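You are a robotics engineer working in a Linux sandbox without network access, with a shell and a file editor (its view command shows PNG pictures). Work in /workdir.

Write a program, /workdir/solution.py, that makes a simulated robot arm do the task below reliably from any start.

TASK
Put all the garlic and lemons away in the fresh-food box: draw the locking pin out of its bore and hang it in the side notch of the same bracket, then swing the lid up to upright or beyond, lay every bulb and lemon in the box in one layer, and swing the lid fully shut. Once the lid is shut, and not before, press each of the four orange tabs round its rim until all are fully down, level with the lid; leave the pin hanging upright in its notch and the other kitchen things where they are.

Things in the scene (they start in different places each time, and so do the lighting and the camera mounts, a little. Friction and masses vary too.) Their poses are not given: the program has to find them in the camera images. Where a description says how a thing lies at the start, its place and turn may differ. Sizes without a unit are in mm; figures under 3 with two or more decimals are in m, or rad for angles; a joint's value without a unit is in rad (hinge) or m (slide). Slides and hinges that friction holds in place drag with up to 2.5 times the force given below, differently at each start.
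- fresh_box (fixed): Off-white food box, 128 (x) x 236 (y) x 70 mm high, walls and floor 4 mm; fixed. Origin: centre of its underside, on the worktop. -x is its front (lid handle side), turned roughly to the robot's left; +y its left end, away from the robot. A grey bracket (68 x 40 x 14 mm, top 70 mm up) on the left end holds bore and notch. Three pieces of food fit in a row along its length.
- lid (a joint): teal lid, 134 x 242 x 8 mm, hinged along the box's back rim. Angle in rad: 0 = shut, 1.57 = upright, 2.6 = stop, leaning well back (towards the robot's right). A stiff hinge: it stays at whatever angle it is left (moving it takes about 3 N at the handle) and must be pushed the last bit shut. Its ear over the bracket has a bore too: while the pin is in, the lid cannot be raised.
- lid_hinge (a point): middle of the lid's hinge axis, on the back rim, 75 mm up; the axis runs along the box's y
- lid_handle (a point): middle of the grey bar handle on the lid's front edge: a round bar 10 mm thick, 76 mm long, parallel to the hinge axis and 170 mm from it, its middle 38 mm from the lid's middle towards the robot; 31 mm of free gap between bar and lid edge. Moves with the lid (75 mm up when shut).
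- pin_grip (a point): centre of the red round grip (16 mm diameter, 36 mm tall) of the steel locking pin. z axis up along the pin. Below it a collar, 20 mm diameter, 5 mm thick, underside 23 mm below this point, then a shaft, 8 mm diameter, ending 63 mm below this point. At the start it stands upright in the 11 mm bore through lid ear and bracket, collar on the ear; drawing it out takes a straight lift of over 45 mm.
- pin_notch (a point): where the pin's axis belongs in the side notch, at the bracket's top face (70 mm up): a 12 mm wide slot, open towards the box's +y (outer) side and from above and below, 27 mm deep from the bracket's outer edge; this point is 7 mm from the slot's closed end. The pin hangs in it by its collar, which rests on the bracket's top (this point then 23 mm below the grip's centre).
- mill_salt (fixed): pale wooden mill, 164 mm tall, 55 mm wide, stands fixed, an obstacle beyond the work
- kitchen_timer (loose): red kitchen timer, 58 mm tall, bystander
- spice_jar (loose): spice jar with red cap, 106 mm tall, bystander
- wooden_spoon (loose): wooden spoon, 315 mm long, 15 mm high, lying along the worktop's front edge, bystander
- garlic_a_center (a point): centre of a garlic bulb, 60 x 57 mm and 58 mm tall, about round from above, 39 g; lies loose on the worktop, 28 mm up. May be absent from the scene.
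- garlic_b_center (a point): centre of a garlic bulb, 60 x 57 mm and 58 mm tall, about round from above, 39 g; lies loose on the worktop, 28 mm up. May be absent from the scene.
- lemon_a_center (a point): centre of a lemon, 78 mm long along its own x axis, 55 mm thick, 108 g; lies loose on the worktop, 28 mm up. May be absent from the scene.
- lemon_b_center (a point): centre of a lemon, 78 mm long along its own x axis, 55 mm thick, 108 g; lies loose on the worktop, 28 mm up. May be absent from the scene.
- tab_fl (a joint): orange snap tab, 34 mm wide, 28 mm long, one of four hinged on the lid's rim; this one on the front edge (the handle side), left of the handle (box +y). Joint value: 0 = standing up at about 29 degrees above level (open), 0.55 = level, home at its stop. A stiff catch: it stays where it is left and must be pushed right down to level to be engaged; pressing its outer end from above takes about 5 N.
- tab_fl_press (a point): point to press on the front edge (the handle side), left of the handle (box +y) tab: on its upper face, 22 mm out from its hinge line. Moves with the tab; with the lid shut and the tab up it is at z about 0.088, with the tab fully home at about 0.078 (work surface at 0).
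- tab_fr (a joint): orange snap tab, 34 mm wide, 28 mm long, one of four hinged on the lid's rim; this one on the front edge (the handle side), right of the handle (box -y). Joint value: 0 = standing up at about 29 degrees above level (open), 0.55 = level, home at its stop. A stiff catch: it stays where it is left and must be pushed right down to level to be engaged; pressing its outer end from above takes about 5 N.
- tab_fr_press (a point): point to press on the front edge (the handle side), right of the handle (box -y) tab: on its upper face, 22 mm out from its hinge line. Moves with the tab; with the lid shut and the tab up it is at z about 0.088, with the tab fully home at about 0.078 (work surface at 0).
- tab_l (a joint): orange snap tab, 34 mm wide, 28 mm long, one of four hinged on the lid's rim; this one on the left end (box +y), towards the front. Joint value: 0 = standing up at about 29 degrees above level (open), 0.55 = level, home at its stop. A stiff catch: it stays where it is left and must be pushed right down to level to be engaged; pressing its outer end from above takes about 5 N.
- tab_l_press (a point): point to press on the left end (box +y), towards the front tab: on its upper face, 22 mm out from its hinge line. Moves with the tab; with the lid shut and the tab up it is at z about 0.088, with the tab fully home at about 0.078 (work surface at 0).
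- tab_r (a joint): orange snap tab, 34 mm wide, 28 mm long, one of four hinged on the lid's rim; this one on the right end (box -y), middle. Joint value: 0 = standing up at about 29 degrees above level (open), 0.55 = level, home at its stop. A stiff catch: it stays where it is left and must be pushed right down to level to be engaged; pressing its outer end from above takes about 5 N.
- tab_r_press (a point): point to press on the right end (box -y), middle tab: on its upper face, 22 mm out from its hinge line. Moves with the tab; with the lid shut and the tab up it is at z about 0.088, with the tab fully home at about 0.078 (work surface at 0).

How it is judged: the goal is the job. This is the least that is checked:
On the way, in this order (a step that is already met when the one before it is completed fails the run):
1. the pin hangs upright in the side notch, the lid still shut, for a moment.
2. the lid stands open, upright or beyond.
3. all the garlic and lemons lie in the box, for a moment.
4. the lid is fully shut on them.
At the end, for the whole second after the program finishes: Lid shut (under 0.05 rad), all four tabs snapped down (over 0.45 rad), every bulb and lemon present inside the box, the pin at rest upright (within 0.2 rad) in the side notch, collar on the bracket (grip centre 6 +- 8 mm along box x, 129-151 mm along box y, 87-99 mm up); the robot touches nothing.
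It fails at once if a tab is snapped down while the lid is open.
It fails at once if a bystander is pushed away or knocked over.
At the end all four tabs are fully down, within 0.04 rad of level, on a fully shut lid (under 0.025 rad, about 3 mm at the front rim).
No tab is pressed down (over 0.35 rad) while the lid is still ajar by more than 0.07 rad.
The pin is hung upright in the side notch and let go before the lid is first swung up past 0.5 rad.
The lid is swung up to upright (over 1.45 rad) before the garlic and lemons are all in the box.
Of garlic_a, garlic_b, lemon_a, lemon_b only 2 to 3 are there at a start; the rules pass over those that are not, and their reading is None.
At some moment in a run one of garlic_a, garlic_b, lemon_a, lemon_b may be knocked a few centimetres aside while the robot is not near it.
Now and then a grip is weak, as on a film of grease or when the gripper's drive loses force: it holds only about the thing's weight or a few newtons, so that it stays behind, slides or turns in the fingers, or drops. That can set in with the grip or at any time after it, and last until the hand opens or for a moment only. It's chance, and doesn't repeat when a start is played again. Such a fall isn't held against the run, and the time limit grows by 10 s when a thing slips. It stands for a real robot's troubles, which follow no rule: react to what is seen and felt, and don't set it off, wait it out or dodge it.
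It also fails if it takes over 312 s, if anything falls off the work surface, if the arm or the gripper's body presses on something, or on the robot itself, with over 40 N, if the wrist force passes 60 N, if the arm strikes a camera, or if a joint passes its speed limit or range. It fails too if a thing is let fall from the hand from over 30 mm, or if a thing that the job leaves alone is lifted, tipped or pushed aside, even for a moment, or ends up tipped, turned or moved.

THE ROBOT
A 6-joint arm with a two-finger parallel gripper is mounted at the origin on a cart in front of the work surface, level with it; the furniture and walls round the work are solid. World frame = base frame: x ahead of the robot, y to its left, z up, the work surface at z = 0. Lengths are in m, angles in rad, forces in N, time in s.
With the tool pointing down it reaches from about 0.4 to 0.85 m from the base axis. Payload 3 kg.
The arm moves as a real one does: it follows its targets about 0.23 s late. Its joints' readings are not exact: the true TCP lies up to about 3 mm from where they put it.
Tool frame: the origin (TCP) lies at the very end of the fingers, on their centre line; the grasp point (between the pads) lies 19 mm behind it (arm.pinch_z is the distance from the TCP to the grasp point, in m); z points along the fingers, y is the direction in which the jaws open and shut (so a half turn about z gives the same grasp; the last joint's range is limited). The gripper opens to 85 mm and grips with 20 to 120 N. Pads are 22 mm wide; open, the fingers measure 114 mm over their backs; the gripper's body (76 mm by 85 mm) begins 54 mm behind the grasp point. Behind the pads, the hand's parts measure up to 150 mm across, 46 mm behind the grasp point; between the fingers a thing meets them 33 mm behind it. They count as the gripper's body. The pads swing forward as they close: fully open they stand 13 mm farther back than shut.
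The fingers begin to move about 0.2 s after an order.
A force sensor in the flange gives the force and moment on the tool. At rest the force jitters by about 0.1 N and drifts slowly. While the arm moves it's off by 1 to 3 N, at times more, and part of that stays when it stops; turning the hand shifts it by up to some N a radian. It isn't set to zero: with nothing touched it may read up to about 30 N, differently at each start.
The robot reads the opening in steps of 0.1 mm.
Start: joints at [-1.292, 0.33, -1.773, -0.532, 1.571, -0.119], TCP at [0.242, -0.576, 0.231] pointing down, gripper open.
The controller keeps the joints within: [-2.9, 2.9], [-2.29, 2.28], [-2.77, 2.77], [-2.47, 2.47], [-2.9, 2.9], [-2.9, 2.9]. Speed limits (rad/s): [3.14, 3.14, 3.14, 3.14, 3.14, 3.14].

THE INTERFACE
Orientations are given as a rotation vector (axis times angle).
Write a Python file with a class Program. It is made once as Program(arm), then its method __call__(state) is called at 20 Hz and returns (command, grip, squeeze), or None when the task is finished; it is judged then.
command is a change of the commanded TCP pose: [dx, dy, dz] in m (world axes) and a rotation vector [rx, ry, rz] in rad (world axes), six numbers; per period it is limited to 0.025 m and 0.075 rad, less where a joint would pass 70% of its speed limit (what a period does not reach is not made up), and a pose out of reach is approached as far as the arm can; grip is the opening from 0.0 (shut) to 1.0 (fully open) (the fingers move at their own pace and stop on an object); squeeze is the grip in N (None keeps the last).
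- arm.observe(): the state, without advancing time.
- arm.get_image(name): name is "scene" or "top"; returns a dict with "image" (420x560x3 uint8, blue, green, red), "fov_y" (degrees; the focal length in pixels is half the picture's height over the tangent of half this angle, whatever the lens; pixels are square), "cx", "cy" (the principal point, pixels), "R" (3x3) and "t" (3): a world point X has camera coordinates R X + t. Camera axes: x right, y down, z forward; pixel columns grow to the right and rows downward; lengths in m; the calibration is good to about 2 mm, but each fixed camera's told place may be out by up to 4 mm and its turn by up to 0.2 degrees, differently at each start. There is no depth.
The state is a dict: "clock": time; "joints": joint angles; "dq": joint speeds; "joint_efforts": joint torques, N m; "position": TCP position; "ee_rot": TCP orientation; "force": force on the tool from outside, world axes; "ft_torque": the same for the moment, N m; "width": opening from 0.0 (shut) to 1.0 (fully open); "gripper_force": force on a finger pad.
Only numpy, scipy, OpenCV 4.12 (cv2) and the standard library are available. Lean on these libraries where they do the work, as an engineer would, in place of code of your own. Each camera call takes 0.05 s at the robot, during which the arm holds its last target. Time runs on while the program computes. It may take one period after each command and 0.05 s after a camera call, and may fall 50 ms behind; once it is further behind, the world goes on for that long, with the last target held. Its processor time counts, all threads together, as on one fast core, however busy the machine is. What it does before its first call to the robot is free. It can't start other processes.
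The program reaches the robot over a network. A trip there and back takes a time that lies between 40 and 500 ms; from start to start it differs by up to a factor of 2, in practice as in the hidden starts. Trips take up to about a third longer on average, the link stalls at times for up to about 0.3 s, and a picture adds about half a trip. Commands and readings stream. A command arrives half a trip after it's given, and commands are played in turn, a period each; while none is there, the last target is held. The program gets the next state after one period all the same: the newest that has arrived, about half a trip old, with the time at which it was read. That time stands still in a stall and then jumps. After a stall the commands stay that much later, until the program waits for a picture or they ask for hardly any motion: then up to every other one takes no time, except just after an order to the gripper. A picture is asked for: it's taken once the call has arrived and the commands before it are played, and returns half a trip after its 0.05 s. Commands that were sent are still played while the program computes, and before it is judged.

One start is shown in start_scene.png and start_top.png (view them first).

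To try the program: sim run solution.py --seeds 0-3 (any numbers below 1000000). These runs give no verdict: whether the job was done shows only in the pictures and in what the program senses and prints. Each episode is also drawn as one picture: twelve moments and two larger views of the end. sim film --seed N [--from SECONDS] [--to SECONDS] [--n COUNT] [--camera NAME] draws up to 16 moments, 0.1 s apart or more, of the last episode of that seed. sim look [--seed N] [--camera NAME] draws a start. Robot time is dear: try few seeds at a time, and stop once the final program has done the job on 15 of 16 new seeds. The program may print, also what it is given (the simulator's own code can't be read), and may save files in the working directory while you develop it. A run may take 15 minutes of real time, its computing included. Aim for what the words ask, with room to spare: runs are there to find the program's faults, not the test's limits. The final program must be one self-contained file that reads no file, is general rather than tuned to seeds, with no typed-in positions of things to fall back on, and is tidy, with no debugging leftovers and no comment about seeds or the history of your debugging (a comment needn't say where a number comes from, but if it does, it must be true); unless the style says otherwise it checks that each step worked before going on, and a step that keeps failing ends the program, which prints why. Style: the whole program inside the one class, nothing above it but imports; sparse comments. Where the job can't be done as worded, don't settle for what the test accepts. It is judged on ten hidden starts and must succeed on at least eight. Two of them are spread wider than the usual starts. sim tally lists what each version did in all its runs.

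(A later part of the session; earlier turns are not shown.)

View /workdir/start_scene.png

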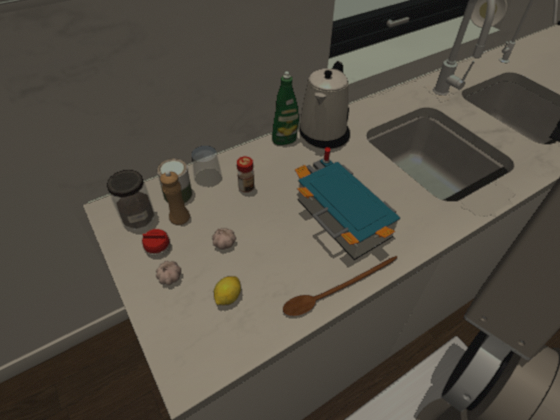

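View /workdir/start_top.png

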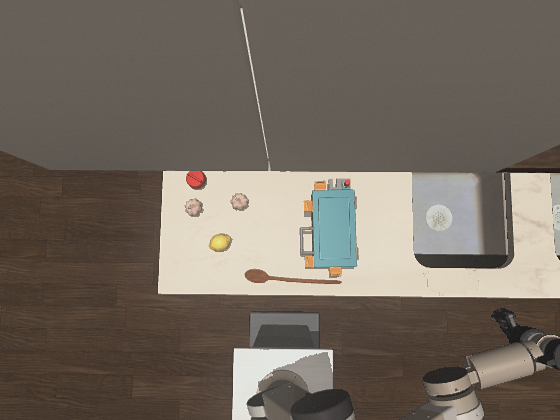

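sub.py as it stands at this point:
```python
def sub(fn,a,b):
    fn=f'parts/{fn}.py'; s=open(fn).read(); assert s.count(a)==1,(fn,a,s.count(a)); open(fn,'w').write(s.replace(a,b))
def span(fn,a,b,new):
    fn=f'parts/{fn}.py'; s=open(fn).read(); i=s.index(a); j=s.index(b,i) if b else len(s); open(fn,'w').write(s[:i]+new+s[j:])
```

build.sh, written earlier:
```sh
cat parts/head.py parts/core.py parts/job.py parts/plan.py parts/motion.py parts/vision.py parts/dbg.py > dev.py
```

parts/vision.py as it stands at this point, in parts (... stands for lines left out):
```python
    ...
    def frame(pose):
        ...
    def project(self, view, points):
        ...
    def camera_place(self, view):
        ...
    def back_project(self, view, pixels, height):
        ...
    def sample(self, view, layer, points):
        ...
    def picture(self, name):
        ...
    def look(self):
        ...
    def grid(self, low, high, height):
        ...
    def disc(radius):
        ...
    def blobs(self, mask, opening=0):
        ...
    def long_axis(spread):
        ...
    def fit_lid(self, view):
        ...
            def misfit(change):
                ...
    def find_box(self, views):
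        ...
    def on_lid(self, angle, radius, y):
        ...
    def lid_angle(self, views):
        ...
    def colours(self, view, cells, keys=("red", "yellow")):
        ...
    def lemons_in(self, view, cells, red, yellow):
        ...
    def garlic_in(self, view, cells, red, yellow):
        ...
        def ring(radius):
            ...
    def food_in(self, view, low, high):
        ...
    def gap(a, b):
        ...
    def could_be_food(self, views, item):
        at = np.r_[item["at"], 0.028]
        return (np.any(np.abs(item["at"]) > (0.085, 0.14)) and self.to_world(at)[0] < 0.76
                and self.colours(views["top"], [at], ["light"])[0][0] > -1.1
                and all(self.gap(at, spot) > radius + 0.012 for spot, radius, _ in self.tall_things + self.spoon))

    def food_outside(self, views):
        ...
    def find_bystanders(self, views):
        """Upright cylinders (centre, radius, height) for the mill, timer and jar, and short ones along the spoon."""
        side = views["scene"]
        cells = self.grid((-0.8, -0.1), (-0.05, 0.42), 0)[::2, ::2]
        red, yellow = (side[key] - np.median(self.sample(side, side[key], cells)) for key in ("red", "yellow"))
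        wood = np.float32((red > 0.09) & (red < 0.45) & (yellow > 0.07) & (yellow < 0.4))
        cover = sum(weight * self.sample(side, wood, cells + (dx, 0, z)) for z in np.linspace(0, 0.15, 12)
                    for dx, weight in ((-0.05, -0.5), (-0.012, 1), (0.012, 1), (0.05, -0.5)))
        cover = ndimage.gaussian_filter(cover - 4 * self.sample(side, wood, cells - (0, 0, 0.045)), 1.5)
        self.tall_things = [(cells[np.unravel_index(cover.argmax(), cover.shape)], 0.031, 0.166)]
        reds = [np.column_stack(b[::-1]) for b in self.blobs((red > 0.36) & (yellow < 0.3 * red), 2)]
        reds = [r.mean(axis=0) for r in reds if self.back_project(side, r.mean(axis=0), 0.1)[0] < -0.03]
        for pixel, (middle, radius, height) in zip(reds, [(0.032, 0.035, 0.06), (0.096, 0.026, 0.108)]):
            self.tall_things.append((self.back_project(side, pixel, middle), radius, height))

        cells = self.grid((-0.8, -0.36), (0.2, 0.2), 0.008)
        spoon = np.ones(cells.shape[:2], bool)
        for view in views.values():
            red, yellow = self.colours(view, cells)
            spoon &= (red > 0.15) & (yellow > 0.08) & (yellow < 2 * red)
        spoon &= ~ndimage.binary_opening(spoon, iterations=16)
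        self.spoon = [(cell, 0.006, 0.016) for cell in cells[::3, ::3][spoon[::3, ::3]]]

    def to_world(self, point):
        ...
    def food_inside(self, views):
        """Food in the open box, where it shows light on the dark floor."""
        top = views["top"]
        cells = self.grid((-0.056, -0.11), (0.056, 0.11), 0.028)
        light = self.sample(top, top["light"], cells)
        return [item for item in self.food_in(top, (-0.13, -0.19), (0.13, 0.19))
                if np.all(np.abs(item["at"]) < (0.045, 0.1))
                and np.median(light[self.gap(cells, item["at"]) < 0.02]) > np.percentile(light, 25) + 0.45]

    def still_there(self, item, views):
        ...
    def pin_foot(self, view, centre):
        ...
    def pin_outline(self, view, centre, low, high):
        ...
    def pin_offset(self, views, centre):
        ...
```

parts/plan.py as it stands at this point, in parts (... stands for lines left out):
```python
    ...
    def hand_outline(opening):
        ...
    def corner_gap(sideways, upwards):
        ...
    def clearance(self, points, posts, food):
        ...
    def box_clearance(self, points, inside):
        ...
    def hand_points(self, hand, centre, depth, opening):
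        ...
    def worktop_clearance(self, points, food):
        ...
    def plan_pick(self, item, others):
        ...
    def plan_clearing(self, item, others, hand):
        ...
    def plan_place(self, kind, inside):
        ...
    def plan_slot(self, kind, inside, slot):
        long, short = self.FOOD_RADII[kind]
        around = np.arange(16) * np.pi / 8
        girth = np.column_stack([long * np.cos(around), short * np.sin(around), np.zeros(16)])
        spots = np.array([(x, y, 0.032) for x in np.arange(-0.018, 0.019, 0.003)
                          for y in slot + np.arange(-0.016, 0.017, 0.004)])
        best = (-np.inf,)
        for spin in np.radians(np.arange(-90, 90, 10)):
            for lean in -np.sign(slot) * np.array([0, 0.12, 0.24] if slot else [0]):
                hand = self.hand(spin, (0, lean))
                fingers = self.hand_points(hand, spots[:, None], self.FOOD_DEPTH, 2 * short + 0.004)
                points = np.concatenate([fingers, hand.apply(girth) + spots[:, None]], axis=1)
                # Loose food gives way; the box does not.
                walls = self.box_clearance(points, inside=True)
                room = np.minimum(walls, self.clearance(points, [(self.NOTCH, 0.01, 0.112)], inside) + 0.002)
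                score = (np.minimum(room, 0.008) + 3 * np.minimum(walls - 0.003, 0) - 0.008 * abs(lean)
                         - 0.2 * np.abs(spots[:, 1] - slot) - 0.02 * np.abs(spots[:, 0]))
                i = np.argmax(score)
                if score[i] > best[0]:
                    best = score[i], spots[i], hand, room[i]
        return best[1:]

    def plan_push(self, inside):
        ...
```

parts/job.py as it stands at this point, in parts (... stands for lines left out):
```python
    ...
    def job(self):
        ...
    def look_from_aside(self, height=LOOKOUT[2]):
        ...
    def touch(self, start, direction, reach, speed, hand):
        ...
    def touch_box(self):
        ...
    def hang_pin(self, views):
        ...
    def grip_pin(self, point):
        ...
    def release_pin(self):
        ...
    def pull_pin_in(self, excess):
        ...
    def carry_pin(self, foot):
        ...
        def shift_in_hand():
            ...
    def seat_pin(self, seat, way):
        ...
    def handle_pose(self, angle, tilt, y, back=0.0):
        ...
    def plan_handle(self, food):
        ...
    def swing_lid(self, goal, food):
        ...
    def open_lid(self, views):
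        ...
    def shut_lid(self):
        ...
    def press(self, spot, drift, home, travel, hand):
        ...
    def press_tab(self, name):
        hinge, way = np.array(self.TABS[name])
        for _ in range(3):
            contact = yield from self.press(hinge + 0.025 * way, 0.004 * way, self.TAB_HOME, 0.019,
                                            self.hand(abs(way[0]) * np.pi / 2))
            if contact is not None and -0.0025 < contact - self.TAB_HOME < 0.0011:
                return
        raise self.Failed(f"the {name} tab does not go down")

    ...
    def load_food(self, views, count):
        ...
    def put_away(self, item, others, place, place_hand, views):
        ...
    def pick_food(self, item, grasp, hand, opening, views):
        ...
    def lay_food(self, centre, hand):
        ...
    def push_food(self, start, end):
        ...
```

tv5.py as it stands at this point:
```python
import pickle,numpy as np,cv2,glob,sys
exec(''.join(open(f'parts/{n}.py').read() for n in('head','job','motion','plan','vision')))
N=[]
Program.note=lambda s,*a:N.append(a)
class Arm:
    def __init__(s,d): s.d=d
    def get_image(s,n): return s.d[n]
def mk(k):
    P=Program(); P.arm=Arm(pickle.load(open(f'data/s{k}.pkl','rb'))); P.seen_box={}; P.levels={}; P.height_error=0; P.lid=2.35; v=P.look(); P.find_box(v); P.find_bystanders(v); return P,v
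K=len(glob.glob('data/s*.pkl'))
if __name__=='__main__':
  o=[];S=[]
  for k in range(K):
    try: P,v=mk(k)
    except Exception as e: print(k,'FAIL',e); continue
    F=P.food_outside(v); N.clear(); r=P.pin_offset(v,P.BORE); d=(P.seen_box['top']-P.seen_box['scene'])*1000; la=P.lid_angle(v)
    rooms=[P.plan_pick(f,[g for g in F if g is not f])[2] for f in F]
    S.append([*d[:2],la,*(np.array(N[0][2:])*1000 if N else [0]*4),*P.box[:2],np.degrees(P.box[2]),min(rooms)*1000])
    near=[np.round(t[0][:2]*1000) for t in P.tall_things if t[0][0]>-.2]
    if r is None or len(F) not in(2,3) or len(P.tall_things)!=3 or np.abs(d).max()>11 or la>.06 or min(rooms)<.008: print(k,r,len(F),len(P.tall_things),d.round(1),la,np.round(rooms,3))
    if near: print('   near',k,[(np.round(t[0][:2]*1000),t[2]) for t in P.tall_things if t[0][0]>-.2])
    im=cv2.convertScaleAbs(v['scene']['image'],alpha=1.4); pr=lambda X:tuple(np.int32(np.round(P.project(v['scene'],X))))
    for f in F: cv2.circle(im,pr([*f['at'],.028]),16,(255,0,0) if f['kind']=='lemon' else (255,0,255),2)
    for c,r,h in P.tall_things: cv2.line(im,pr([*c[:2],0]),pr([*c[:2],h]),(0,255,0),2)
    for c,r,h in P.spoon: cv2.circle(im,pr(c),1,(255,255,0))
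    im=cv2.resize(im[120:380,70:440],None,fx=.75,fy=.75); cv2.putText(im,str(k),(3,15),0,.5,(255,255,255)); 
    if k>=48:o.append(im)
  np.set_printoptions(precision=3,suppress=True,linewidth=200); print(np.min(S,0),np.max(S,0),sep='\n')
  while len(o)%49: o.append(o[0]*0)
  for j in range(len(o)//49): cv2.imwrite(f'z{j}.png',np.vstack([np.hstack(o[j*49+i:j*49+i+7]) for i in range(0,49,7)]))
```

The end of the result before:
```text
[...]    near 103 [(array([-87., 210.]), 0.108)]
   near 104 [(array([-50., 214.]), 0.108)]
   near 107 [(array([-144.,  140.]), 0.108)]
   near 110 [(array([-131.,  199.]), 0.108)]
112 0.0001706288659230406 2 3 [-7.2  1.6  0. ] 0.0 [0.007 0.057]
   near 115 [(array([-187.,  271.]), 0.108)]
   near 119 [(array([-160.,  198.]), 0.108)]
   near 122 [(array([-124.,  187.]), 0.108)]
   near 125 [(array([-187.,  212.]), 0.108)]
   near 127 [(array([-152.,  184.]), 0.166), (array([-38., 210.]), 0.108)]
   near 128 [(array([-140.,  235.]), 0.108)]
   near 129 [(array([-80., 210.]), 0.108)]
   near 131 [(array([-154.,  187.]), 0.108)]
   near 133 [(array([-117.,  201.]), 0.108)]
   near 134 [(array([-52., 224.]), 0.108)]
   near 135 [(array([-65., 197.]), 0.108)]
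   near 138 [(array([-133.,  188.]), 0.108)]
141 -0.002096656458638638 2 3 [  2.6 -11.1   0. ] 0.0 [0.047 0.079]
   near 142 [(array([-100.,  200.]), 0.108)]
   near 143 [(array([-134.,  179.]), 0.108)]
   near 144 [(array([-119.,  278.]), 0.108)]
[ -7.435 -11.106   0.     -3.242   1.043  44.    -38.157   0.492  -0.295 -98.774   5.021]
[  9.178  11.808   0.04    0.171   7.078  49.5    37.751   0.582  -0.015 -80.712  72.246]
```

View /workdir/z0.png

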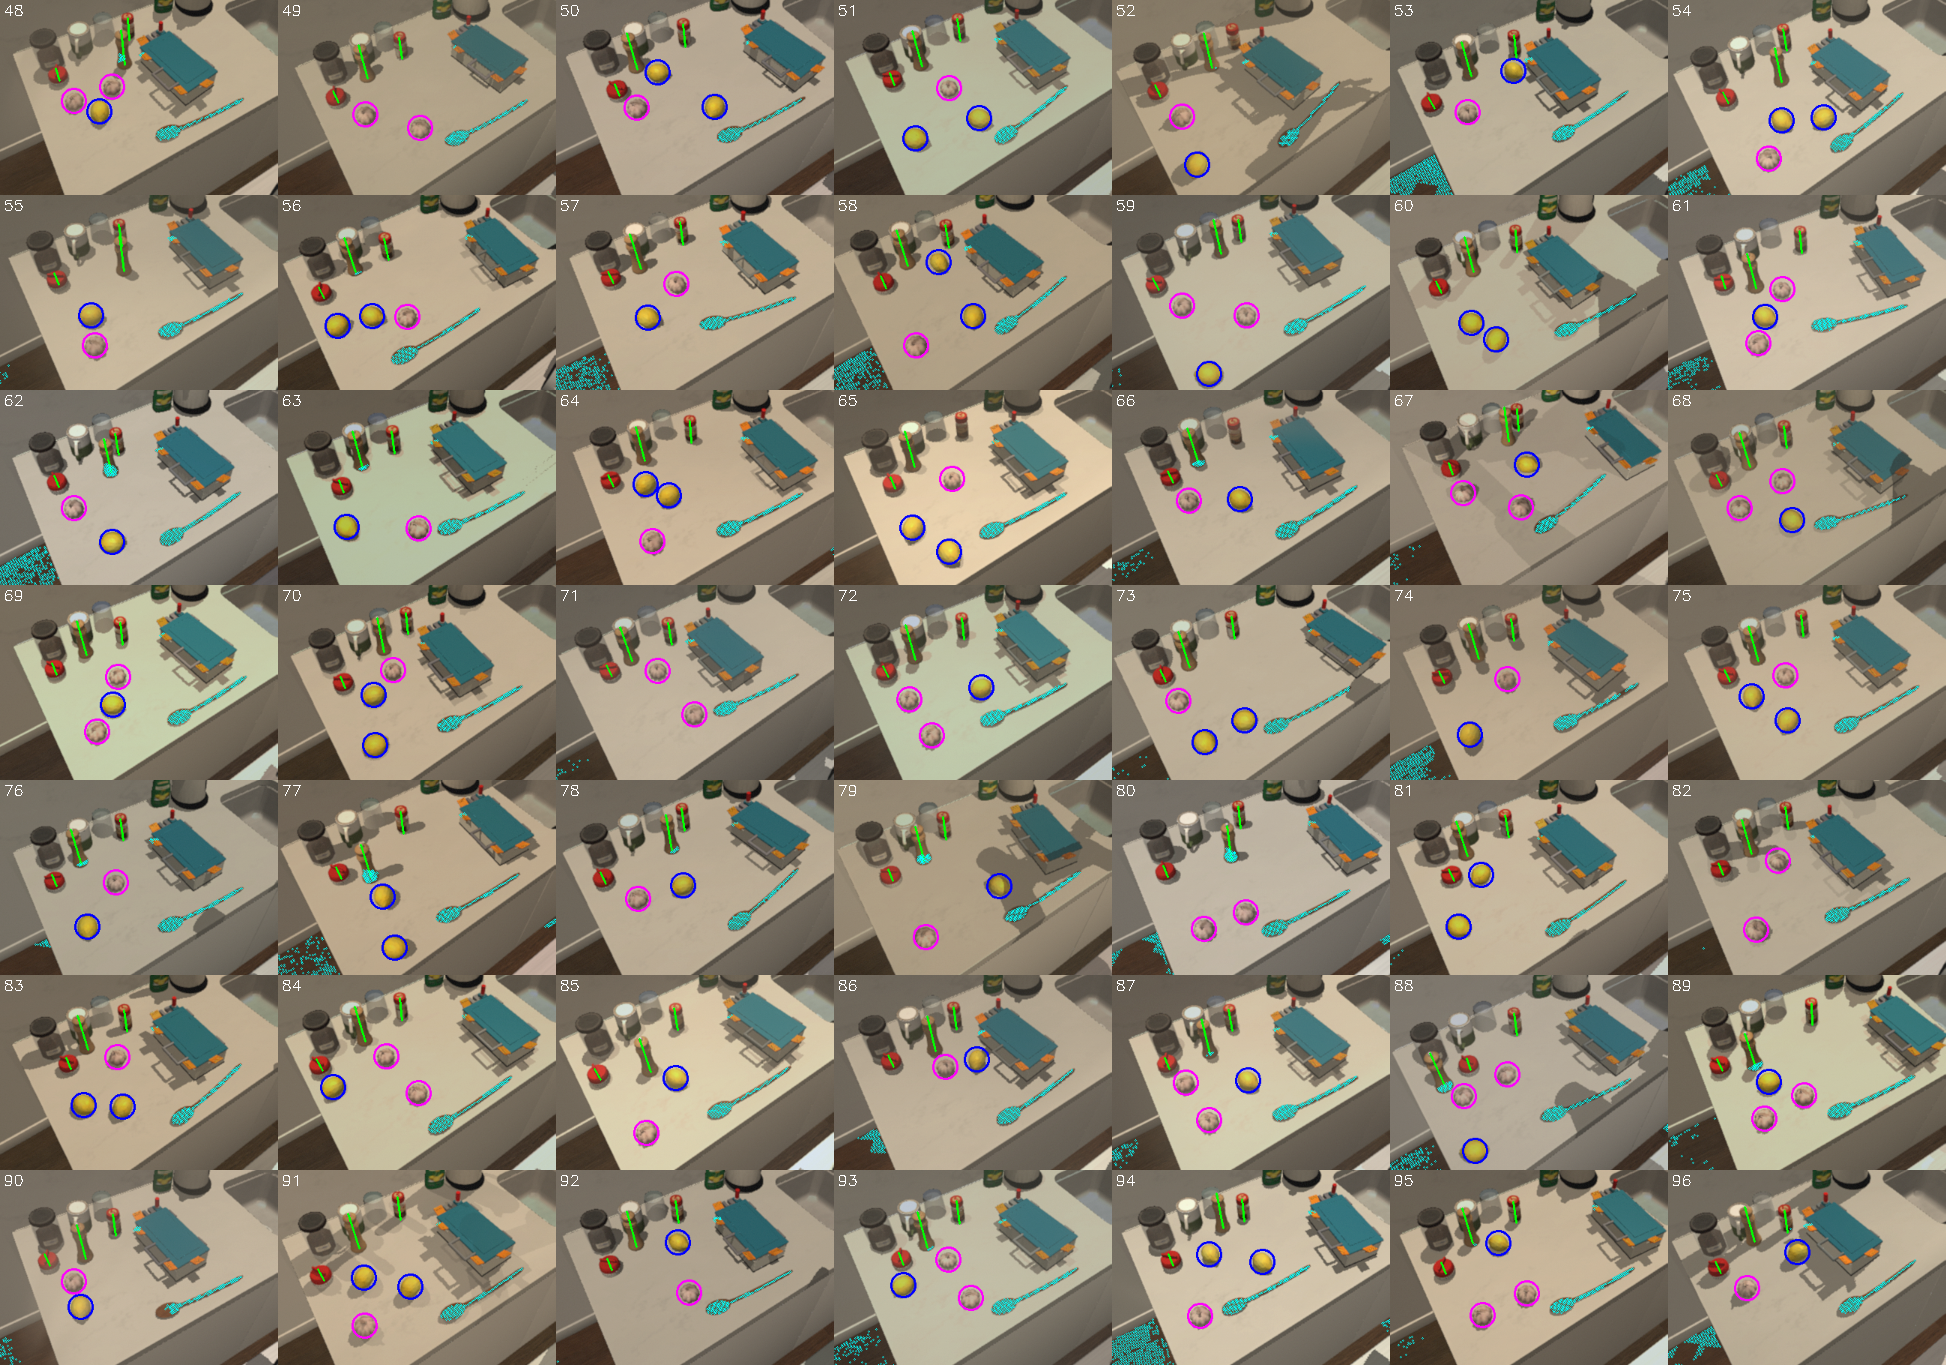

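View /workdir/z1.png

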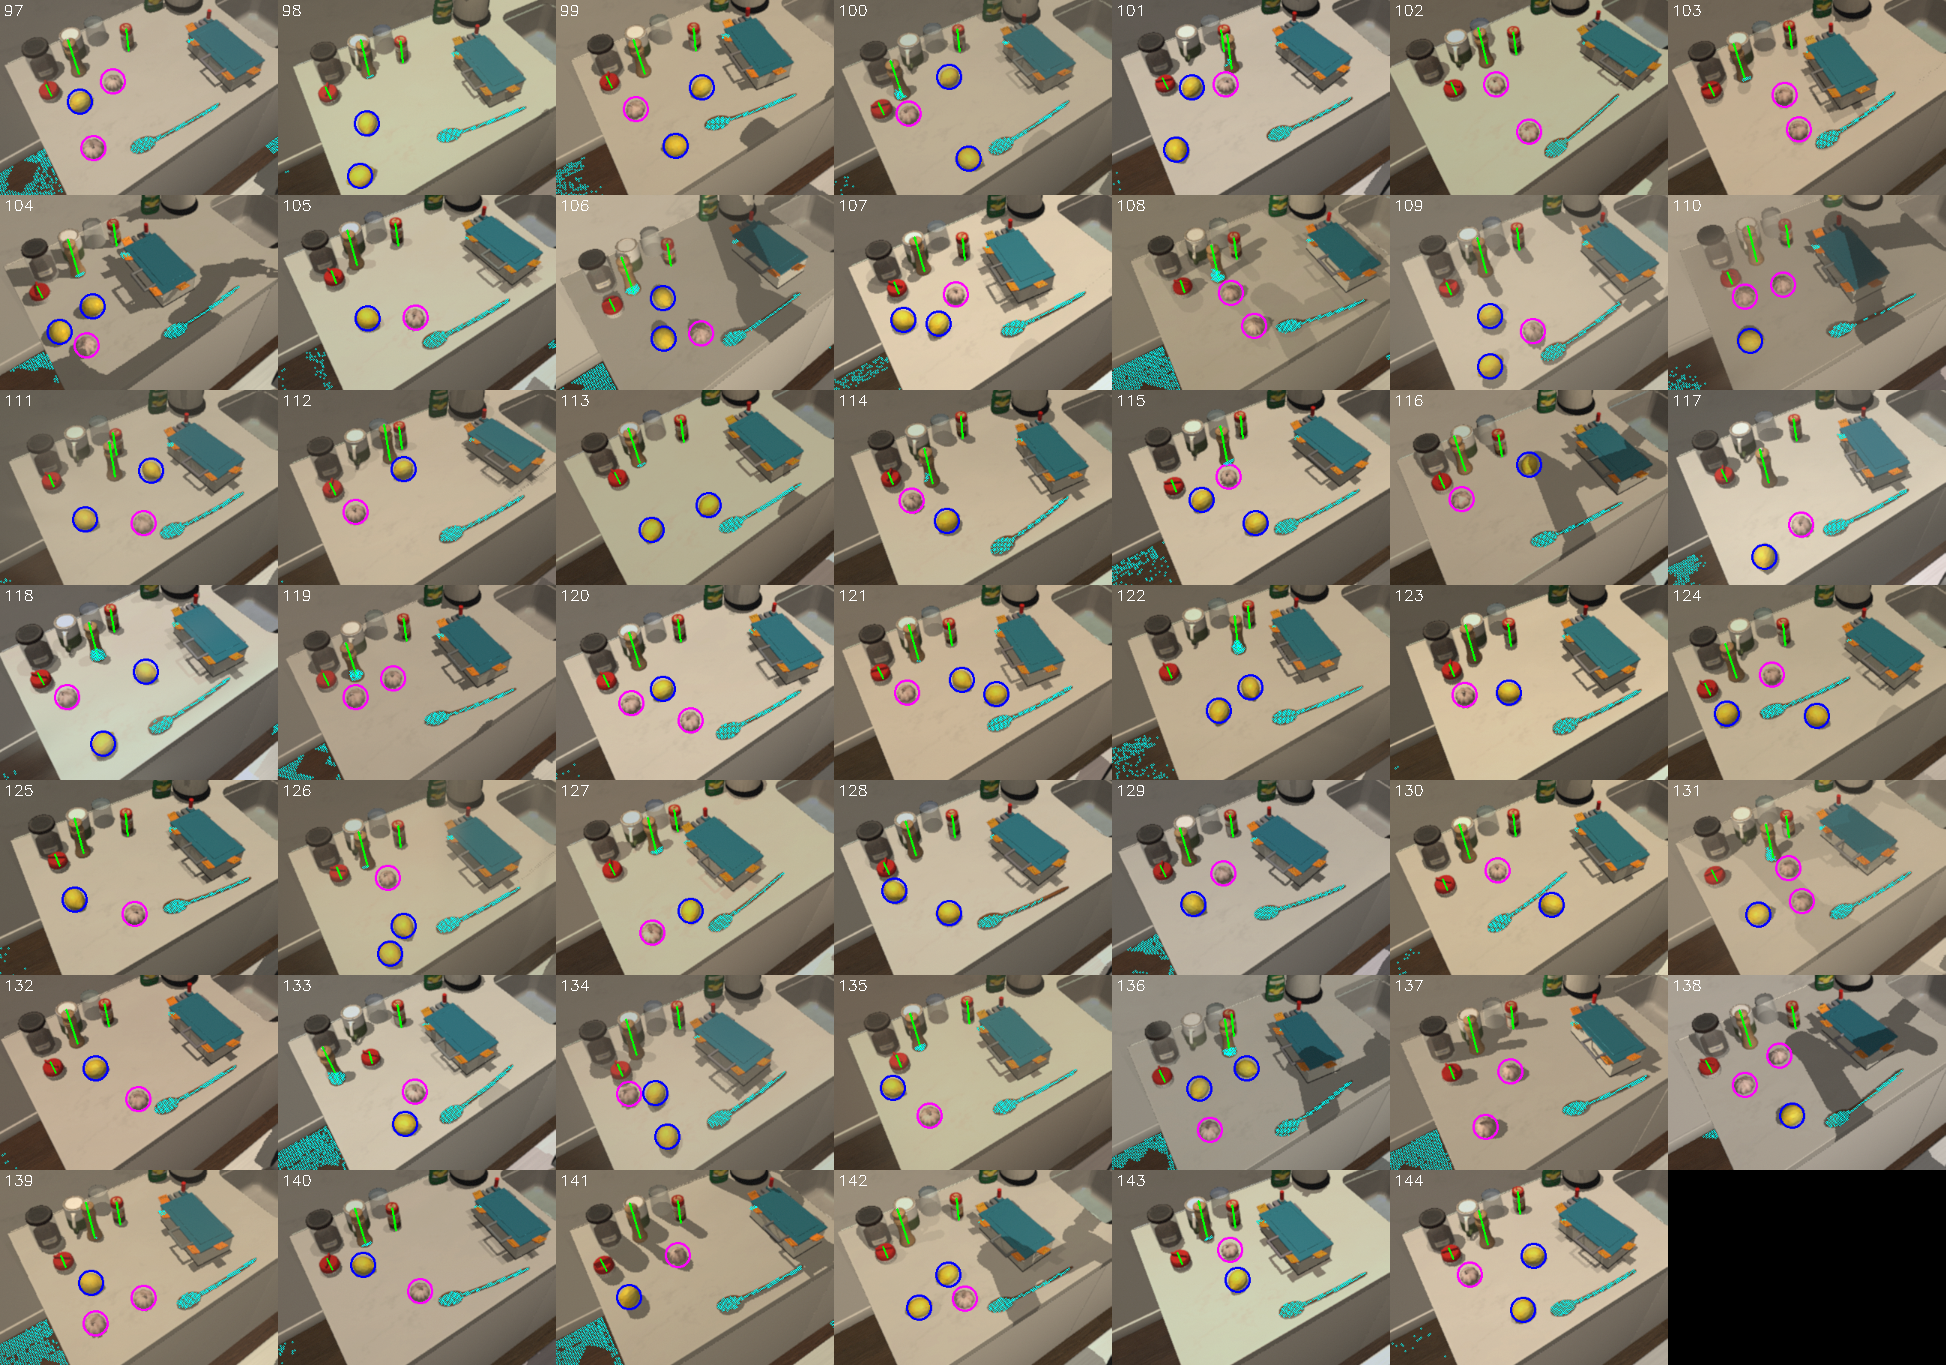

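```bash
cd /workdir; python3 - <<'E'
from sub import *
span('vision','        reds = [np.col','        for pixel, (middle','''        vivid = (red > 0.22) & (yellow < 0.3 * red)
        reds = [np.column_stack(b[::-1]).mean(axis=0) for b in self.blobs(ndimage.binary_closing(vivid), 2)]
        reds = [pixel for pixel in reds if self.gap(pixel, self.project(side, self.BORE)) > 12
                and np.all(np.abs(self.back_project(side, pixel, 0.06) - (-0.35, 0.1, 0)) < (0.45, 0.3, 1))]
''')
sub('vision','(red > 0.15) & (yellow > 0.08) & (yellow < 2 * red)','(red > 0.11) & (yellow > 0.06) & (yellow < 1.6 * red)')
sub('vision','''and self.colours(views["top"], [at], ["light"])[0][0] > -1.1''','''and (item["sure"] or self.colours(views["top"], [at], ["light"])[0][0] > -1.1)''')
sub('vision','''                if np.all(np.abs(item["at"]) < (0.045, 0.1))
                and np.median(light[self.gap(cells, item["at"]) < 0.02]) > np.percentile(light, 25) + 0.45]''','''                if np.all(np.abs(item["at"]) < (0.045, 0.1))
                and np.median(light[self.gap(cells, item["at"]) < 0.02])
                > np.percentile(light, 20) + (0.15 if item["strength"] > 0.05 else 0.45)]''')
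sub('plan','self.clearance(points, [(self.NOTCH, 0.01, 0.112)], inside) + 0.002','self.clearance(points, posts, inside) + 0.002')
sub('plan','''        best = (-np.inf,)
''','''        posts = self.tall_things + [(self.NOTCH, 0.01, 0.112)]
        best = (-np.inf,)
''')
span('job','        hinge, way = np.array','        raise self.Failed(f"the {name}','''        spot, way, hand = self.plan_tab(name)
        for _ in range(3):
            contact = yield from self.press(spot, 0.004 * way, self.TAB_HOME, 0.019, hand)
            if contact is not None and -0.0025 < contact - self.TAB_HOME < 0.0011:
                return
''')
open('parts/plan.py','a').write('''    def plan_tab(self, name):
        """The spot on a tab, the way it points, and the hand's turn that keeps clear of the things beside it."""
        hinge, way = np.array(self.TABS[name])
        usual = abs(way[0]) * np.pi / 2
        options = [(hinge + 0.025 * way + shift * way[::-1], self.hand(spin),
                    0.2 * abs(shift) + 0.002 * abs(np.sin(spin - usual)))
                   for shift in (0, -0.008, 0.008) for spin in np.radians(np.arange(-75, 91, 15))]
        points = np.array([self.hand_points(hand, np.r_[spot, self.TAB_HOME], 0, 0.0) for spot, hand, _ in options])
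        room = self.clearance(points, self.tall_things + [(self.NOTCH, 0.008, 0.111)], [])
        spot, hand, _ = options[np.argmax(np.minimum(room, 0.012) - [cost for _, _, cost in options])]
        self.note('tab', spot, room.max(), hand.apply([0,1.,0]))
        return spot, way, hand

''')
s=open('tv5.py').read()
s=s.replace("    if near: print('   near',k,[(np.round(t[0][:2]*1000),t[2]) for t in P.tall_things if t[0][0]>-.2])\n","""    N.clear()
    for n in P.TABS: P.plan_tab(n)
    key=np.round([np.r_[a[1],a[3][:2]] for a in N],3)
    if k==0: key0=key; print(key0)
    if not np.allclose(key,key0) or min(a[2] for a in N)<.012: print('  tabs',k,[(np.round(a[1]*1000),round(a[2]*1000),np.round(a[3][:2],2)) for a,q,r in zip(N,key,key0) if not np.allclose(q,r)])
""").replace("if k>=48:o.append(im)","o.append(im)")
open('tv5.py','w').write(s)
E
python3 tv5.py
```

View /workdir/z1.png

```text
[[-0.092  0.07   0.     1.   ]
 [-0.092 -0.103  0.     1.   ]
 [ 0.    -0.146  1.     0.   ]
 [-0.041  0.146  1.     0.   ]]
  tabs 4 [(array([-41., 146.]), 19, array([0.97, 0.26]))]
  tabs 48 [(array([-92.,  62.]), 16, array([0.71, 0.71])), (array([-33., 146.]), 13, array([ 0.5 , -0.87]))]
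53 -0.001437731461241989 2 3 [-1.6 -0.1  0. ] 0.0 [0.007 0.049]
  tabs 53 [(array([-41., 146.]), 18, array([0.97, 0.26]))]
101 -0.001375887196479886 3 3 [-4.8 11.8  0. ] 0.0 [0.005 0.027 0.019]
112 0.0001706288659230406 2 3 [-7.2  1.6  0. ] 0.0 [0.007 0.057]
141 -0.002096656458638638 2 3 [  2.6 -11.1   0. ] 0.0 [0.047 0.079]
[ -7.435 -11.106   0.     -3.242   1.043  44.    -38.157   0.492  -0.295 -98.774   4.788]
[  9.178  11.808   0.04    0.171   7.078  49.5    37.751   0.582  -0.015 -80.712  71.106]
```

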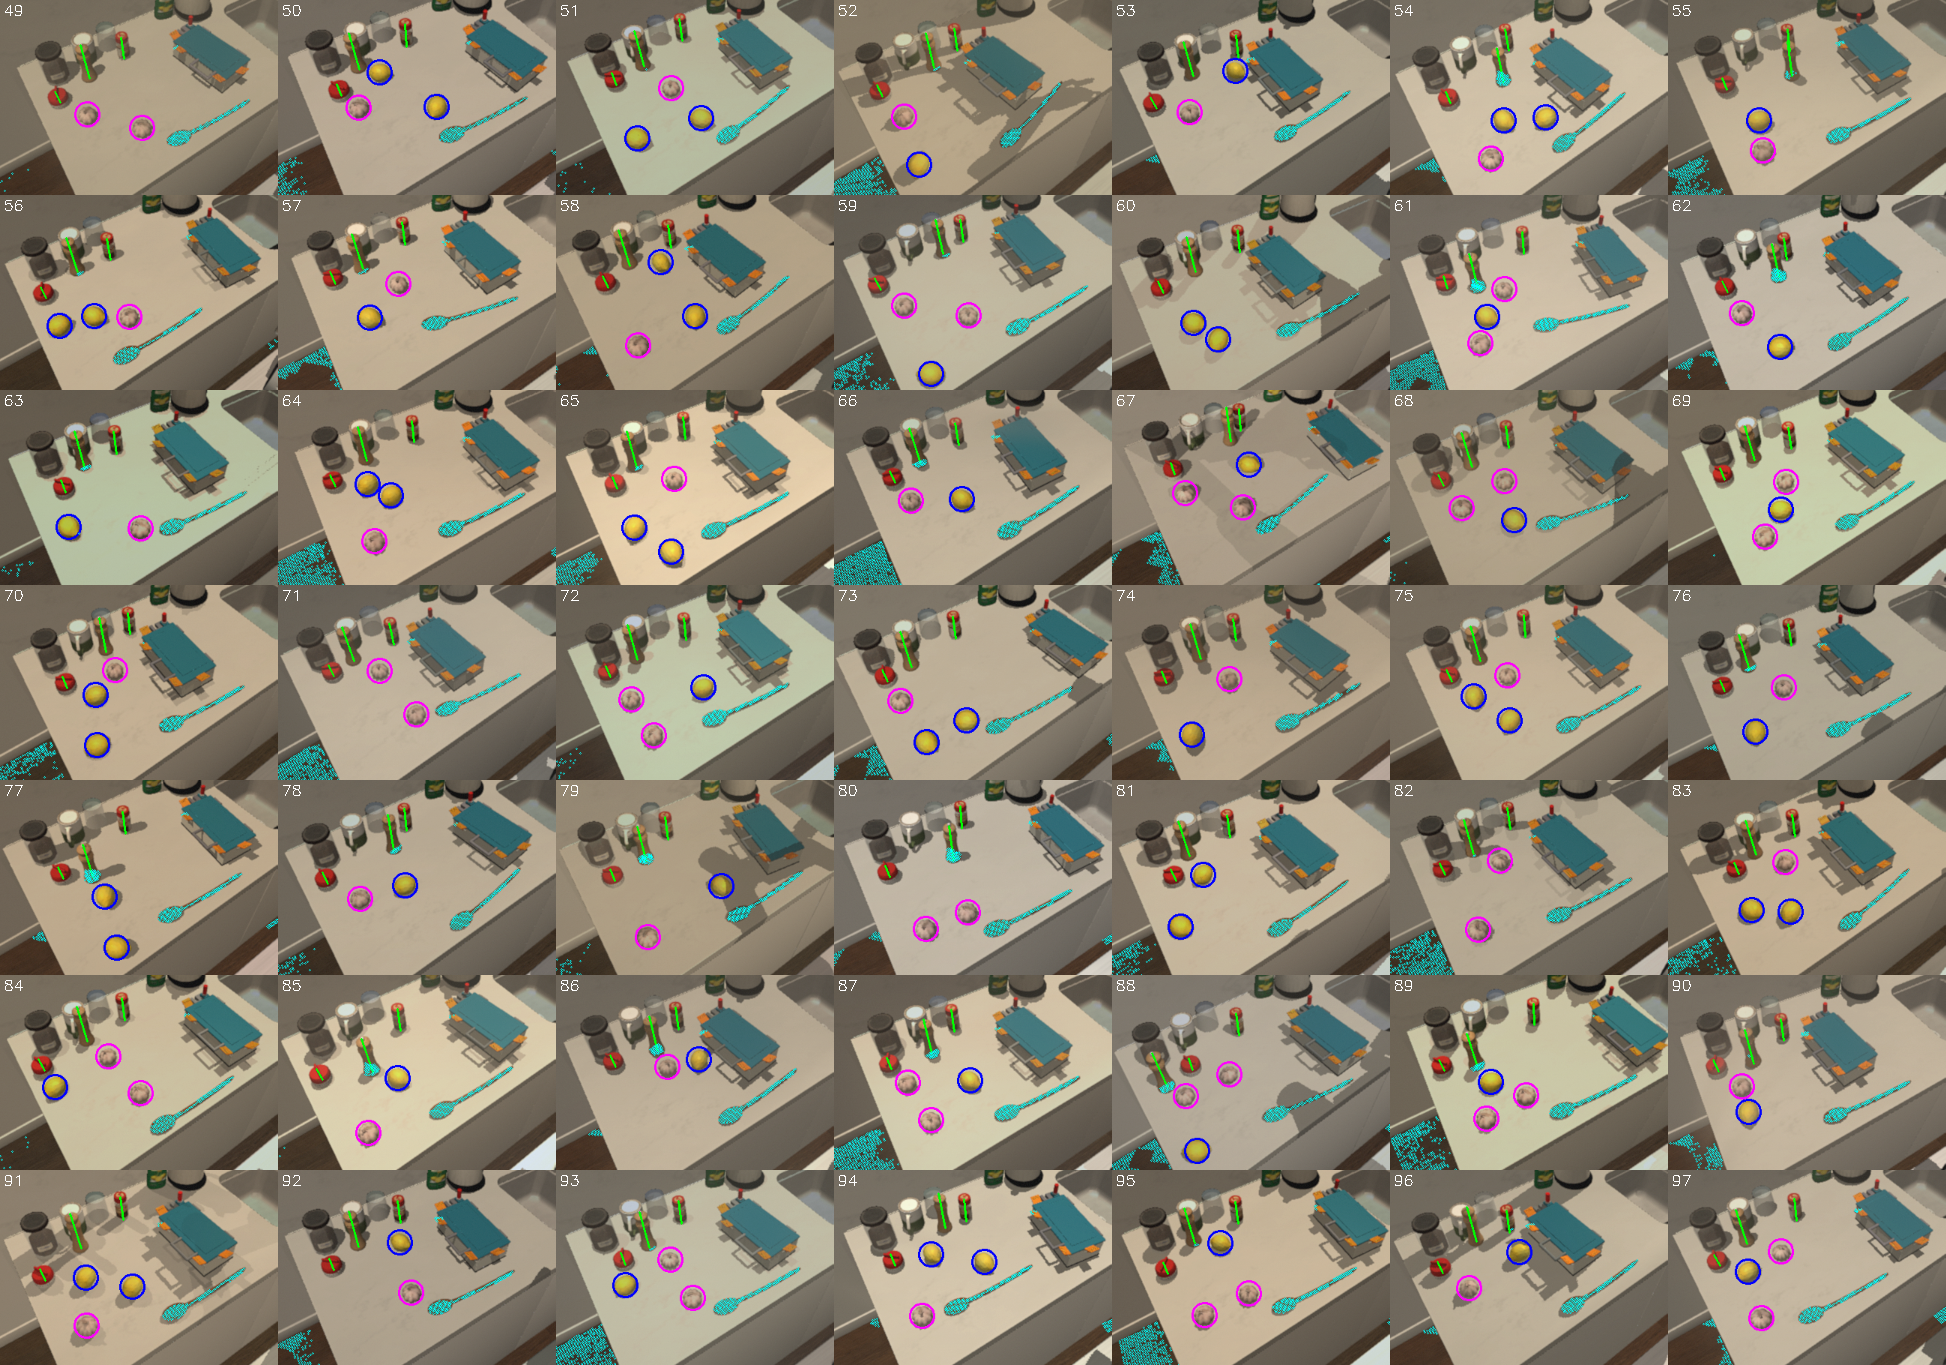

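```bash
cd /workdir; sh build.sh; python3 - <<'E'
import subprocess,pickle,cv2,numpy as np,re
for k in (53,101,112):
    ref=pickle.load(open(f'data/s{k}.pkl','rb'))['scene']['image'].astype(float); b=[]
    for s in range(351+k-3,351+k+4):
        p=subprocess.run(['sim','look','--seed',str(s)],capture_output=True,text=True).stdout.split()[-1]
        b.append((np.abs(cv2.imread(p)-ref).mean(),s))
    print(k,min(b)); open('hard.txt','a').write(f',{min(b)[1]}')
E
sim run dev.py --seeds 300$(cat hard.txt) > o3.txt; grep -v -E " (hover|pin|plan) " o3.txt
```

```text
53 (np.float64(0.8074815759637188), 404)
101 (np.float64(0.8114342403628118), 452)
112 (np.float64(0.7959708049886621), 463)
seed 300: ran (195.18 s, 1.4 s of it while the program computed)
  peaks (forces smoothed over 0.04 s; joint_speed as a share of its limit): {'wrist_N': 25.36, 'joint_speed': 0.51}
  printed:
    log 31
    29.4 grip 15.0m 24.70 (301.2m -0.52 2.91)
    31.8 shift (2.8m 0.0m) None 15.0m
    34.7 shift (2.3m -1.5m) None 15.0m
    43.2 seat (6.0m 140.2m 83.0m) 15.0m (-2.89 -2.96 7.86)
    60.4 swing 0.87 -38.0m 2.35 9.75 (0.86 190.4m 1.62) 13.6m
    63.5 lid 2.34
    63.5 out [[lemon (-293.4m 18.3m)] [garlic (-334.7m 99.2m)] [garlic (-212.7m 72.8m)]] in []
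    63.5 pick 21.4m 85.0m (0.0m 0.0m -1.00)
    72.8 grip 52.9m 24.71 (157.9m -4.12 8.57)
    78.7 over 52.8m 26.38
    83.8 laid (-0.0m 71.6m 17.4m) (0.3m 71.9m 21.1m) (2.48 -2.39 9.04) 52.8m
    88.2 out [[garlic (-334.9m 99.2m)] [garlic (-212.7m 72.9m)]] in [[lemon (1.9m 74.0m) 0.68 396.7m]]
    88.2 pick 30.4m 85.0m (0.0m 0.0m -1.00)
    97.1 grip 54.8m 25.31 (-0.44 -2.60 6.58)
    101.0 over 54.7m 26.50
    105.9 laid (-3.0m -67.6m 17.4m) (-2.8m -67.5m 21.6m) (1.17 -3.23 8.42) 54.7m
    110.2 out [[garlic (-334.8m 99.3m)]] in [[lemon (2.0m 74.0m) 0.67 394.2m] [garlic (-1.5m -69.2m) 0.0m 70.4m]]
    110.2 pick 54.5m 85.0m (0.0m 0.0m -1.00)
    119.6 grip 53.8m 25.44 (226.5m -2.58 5.32)
    125.7 over 53.8m 26.41
    131.8 laid (-0.0m 4.0m 17.0m) (0.2m 4.2m 17.2m) (-2.07 -4.43 10.76) 53.8m
    136.1 out [] in [[lemon (1.9m 74.1m) 0.67 391.6m] [garlic (-1.5m -69.3m) 0.0m 66.3m] [garlic (0.3m 6.9m) 0.0m 68.1m]]
    148.2 swing 0.87 -38.0m 10.0m 6.33 (-1.55 0.45 0.76) 13.5m
    152.5 lid 20.0m
    160.5 press 2.94 (-53.0m 28.2m 78.9m) (-4.38 -6.72 13.71)
    161.0 tab (-92.0m 62.0m) 15.6m (0.71 0.71 0.0m)
    167.2 press 5.14 (-91.9m 62.4m 76.6m) (-4.79 -6.95 16.85)
    167.7 tab (-92.0m -103.0m) 1.00 (0.0m 1.00 0.0m)
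    174.6 press 5.80 (-89.7m -102.5m 76.5m) (-5.10 -5.40 17.19)
    175.0 tab (0.0m -146.0m) 1.00 (1.00 0.0m 0.0m)
    182.3 press 6.83 (0.5m -145.7m 76.4m) (-3.98 -11.48 15.63)
    182.9 tab (-33.0m 146.0m) 13.3m (0.50 -0.87 0.0m)
    189.9 press 6.38 (-32.7m 146.5m 76.8m) (-2.56 -9.37 16.27)
    Done.
seed 404: ran (166.13 s, 1.01 s of it while the program computed)
  peaks (forces smoothed over 0.04 s; joint_speed as a share of its limit): {'wrist_N': 26.72, 'joint_speed': 0.49}
  printed:
    log 29
    29.3 grip 15.0m 24.65 (-0.53 -174.9m 2.71)
    31.6 shift (1.9m -0.5m) None 15.0m
    34.4 shift (1.8m -0.5m) None 15.0m
    43.2 seat (6.1m 140.2m 83.0m) 15.0m (-1.28 -4.40 7.10)
    60.3 swing 0.87 -38.0m 2.35 11.92 (-3.75 -0.86 0.46) 13.6m
    63.5 lid 2.34
    63.5 out [[lemon (-125.4m 114.6m)] [garlic (-337.7m 83.8m)]] in []
    63.5 pick 7.2m 85.0m (0.0m 0.0m -1.00)
    71.6 grip 52.8m 24.47 (0.43 -5.95 9.37)
    76.2 over 52.7m 26.47
    81.5 laid (-0.0m 71.6m 17.4m) (0.4m 72.0m 20.3m) (3.14 -158.2m 8.50) 52.7m
    85.9 out [[garlic (-337.6m 83.9m)]] in [[lemon (1.0m 74.7m) 0.73 0.53]]
    85.9 pick 28.5m 85.0m (0.0m 0.0m -1.00)
    95.2 grip 54.4m 24.36 (2.61 -5.80 10.40)
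    99.7 over 54.3m 26.47
    104.6 laid (-3.0m -67.6m 17.4m) (-2.9m -67.5m 21.7m) (-380.2m -4.47 8.57) 54.3m
    108.8 out [] in [[lemon (1.0m 74.9m) 0.73 0.53] [garlic (-4.7m -65.4m) 0.0m 76.6m]]
    120.8 swing 0.87 -38.0m 10.0m 8.65 (2.95 -0.51 3.74) 13.6m
    125.2 lid 20.0m
    133.2 press 3.26 (-53.1m 28.3m 78.9m) (-0.79 -9.22 15.37)
    133.7 tab (-92.0m 70.0m) 77.0m (0.0m 1.00 0.0m)
    140.2 press 9.86 (-93.1m 71.0m 76.7m) (-5.33 -10.95 17.21)
    140.7 tab (-92.0m -103.0m) 1.00 (0.0m 1.00 0.0m)
    147.7 press 11.81 (-90.2m -101.9m 76.4m) (-7.17 -7.05 21.56)
    148.2 tab (0.0m -146.0m) 1.00 (1.00 0.0m 0.0m)
    155.2 press 6.37 (0.1m -146.0m 76.3m) (-1.59 -10.67 16.69)
    155.7 tab (-41.0m 146.0m) 17.8m (0.97 258.8m 0.0m)
    161.2 press 5.96 (-40.8m 143.5m 77.0m) (-1.40 -10.20 16.89)
    Done.
seed 452: ran (197.57 s, 1.37 s of it while the program computed)
  peaks (forces smoothed over 0.04 s; joint_speed as a share of its limit): {'wrist_N': 24.84, 'joint_speed': 0.46}
  printed:
    log 28
    28.8 grip 15.0m 24.69 (0.53 -94.1m 3.59)
    31.2 shift (2.7m -2.0m) None 15.0m
    34.4 shift (2.3m -3.0m) None 15.0m
    43.2 seat (6.0m 140.2m 83.0m) 15.0m (-3.07 -4.15 8.11)
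    60.0 swing 0.87 -38.0m 2.35 11.45 (-0.50 -167.0m -2.41) 13.6m
    63.1 lid 2.34
    63.1 out [[lemon (-367.5m 169.6m)] [lemon (-0.54 3.3m)] [garlic (-302.6m 98.1m)]] in []
    63.1 pick 16.2m 85.0m (0.0m 0.0m -1.00)
    72.5 grip 53.3m 24.32 (1.26 -6.82 9.44)
    78.8 over 53.1m 26.57
    84.1 laid (-0.0m 71.6m 17.4m) (0.3m 71.8m 20.5m) (2.59 -1.92 7.95) 53.1m
    88.4 out [[lemon (-0.54 3.3m)] [garlic (-302.5m 98.0m)]] in [[lemon (2.6m 75.4m) 0.88 0.50]]
    88.4 pick 27.0m 85.0m (0.0m 0.0m -1.00)
    98.6 grip 52.9m 24.11 (2.56 -6.34 12.20)
    104.3 over 52.7m 26.48
    109.1 laid (-0.0m -71.6m 17.4m) (0.1m -71.5m 22.1m) (-3.29 -3.28 9.18) 52.7m
    113.3 out [[garlic (-302.4m 98.0m)]] in [[lemon (2.5m 75.3m) 0.88 0.50] [lemon (3.8m -72.0m) 0.71 0.47]]
    113.3 pick 18.9m 85.0m (0.0m 0.0m -1.00)
    122.2 grip 56.1m 24.67 (160.0m -5.54 10.29)
    128.2 over 56.0m 26.62
    134.2 laid (-0.0m 0.0m 17.0m) (0.1m 0.0m 17.5m) (-3.93 -4.65 10.84) 56.0m
    138.5 out [] in [[lemon (2.6m 75.3m) 0.88 0.50] [lemon (3.8m -72.0m) 0.70 0.46] [garlic (-1.3m 3.6m) 0.0m 71.1m]]
    150.8 swing 0.87 -38.0m 10.0m 6.14 (89.3m -0.60 5.10) 13.5m
    155.1 lid 20.0m
    163.2 press 1.79 (-52.8m 28.2m 78.9m) (-5.86 -11.99 16.97)
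    163.7 tab (-92.0m 70.0m) 88.4m (0.0m 1.00 0.0m)
    169.9 press 11.16 (-92.3m 70.9m 76.7m) (-8.51 -11.03 17.47)
    170.4 tab (-92.0m -103.0m) 1.00 (0.0m 1.00 0.0m)
    177.1 press 5.53 (-89.6m -103.2m 76.5m) (-6.81 -3.77 15.63)
    177.6 tab (0.0m -146.0m) 1.00 (1.00 0.0m 0.0m)
    185.2 press 9.44 (0.7m -146.0m 76.4m) (-6.59 -11.74 16.33)
    185.7 tab (-41.0m 146.0m) 36.0m (1.00 0.0m 0.0m)
    192.4 press 4.52 (-40.7m 146.5m 76.9m) (-2.25 -8.35 13.98)
    Done.
seed 463: ran (171.31 s, 0.99 s of it while the program computed)
  peaks (forces smoothed over 0.04 s; joint_speed as a share of its limit): {'wrist_N': 26.12, 'joint_speed': 0.5}
  printed:
    log 30
    28.9 grip 15.0m 24.69 (0.74 -73.7m 2.91)
    31.3 shift (3.9m -1.0m) None 15.0m
    34.2 shift (3.6m -2.0m) None 15.0m
    42.8 seat (6.2m 140.1m 83.0m) 15.0m (-4.48 -2.74 6.39)
    59.8 swing 0.87 -38.0m 2.35 11.46 (1.64 -0.45 321.8m) 13.6m
    62.9 lid 2.34
    62.9 out [[lemon (-272.2m 205.3m)] [garlic (-0.53 133.5m)]] in []
    62.9 pick 5.5m 70.0m (0.0m 295.5m -0.96)
    72.2 grip 52.3m 25.43 (-0.89 -2.13 4.23)
    79.0 over 52.2m 26.32
    83.9 laid (-0.0m 71.6m 17.4m) (0.3m 71.9m 22.4m) (1.07 -0.80 7.84) 52.2m
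    88.3 out [[garlic (-0.53 133.6m)]] in [[lemon (-5.7m 81.8m) 0.76 0.50]]
    88.3 pick 56.7m 85.0m (0.0m 0.0m -1.00)
    98.5 grip 52.6m 23.85 (2.21 -5.72 9.39)
    104.3 over 52.5m 25.41
    109.4 laid (-3.0m -67.6m 17.4m) (-2.7m -67.7m 21.8m) (-1.94 -4.99 8.91) 52.5m
    113.6 out [] in [[lemon (-5.7m 81.9m) 0.76 0.50] [garlic (-5.9m -64.2m) 0.0m 70.9m]]
    126.0 swing 0.87 -38.0m 10.0m 5.17 (-2.92 -343.9m 1.50) 13.5m
    130.4 lid 20.0m
    139.1 press 1.40 (-52.8m 28.2m 78.9m) (-7.66 -10.67 15.46)
    139.6 tab (-92.0m 70.0m) 88.4m (0.0m 1.00 0.0m)
    145.7 press 10.85 (-92.2m 70.8m 76.7m) (-10.71 -8.79 18.29)
    146.2 tab (-92.0m -103.0m) 1.00 (0.0m 1.00 0.0m)
    152.8 press 9.57 (-89.4m -103.6m 77.2m) (-11.93 -3.56 15.57)
    153.3 tab (0.0m -146.0m) 1.00 (1.00 0.0m 0.0m)
    160.8 press 5.87 (0.3m -146.1m 76.3m) (-2.28 -9.72 17.77)
    161.3 tab (-41.0m 146.0m) 36.0m (1.00 0.0m 0.0m)
    166.3 press 7.40 (-42.5m 143.5m 77.0m) (-4.74 -9.98 18.51)
    Done.
seed 300 drawn, picture: /workdir/pics/film_179_300.png
seed 404 drawn, picture: /workdir/pics/film_179_404.png
seed 452 drawn, picture: /workdir/pics/film_179_452.png
seed 463 drawn, picture: /workdir/pics/film_179_463.png
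4 run
```

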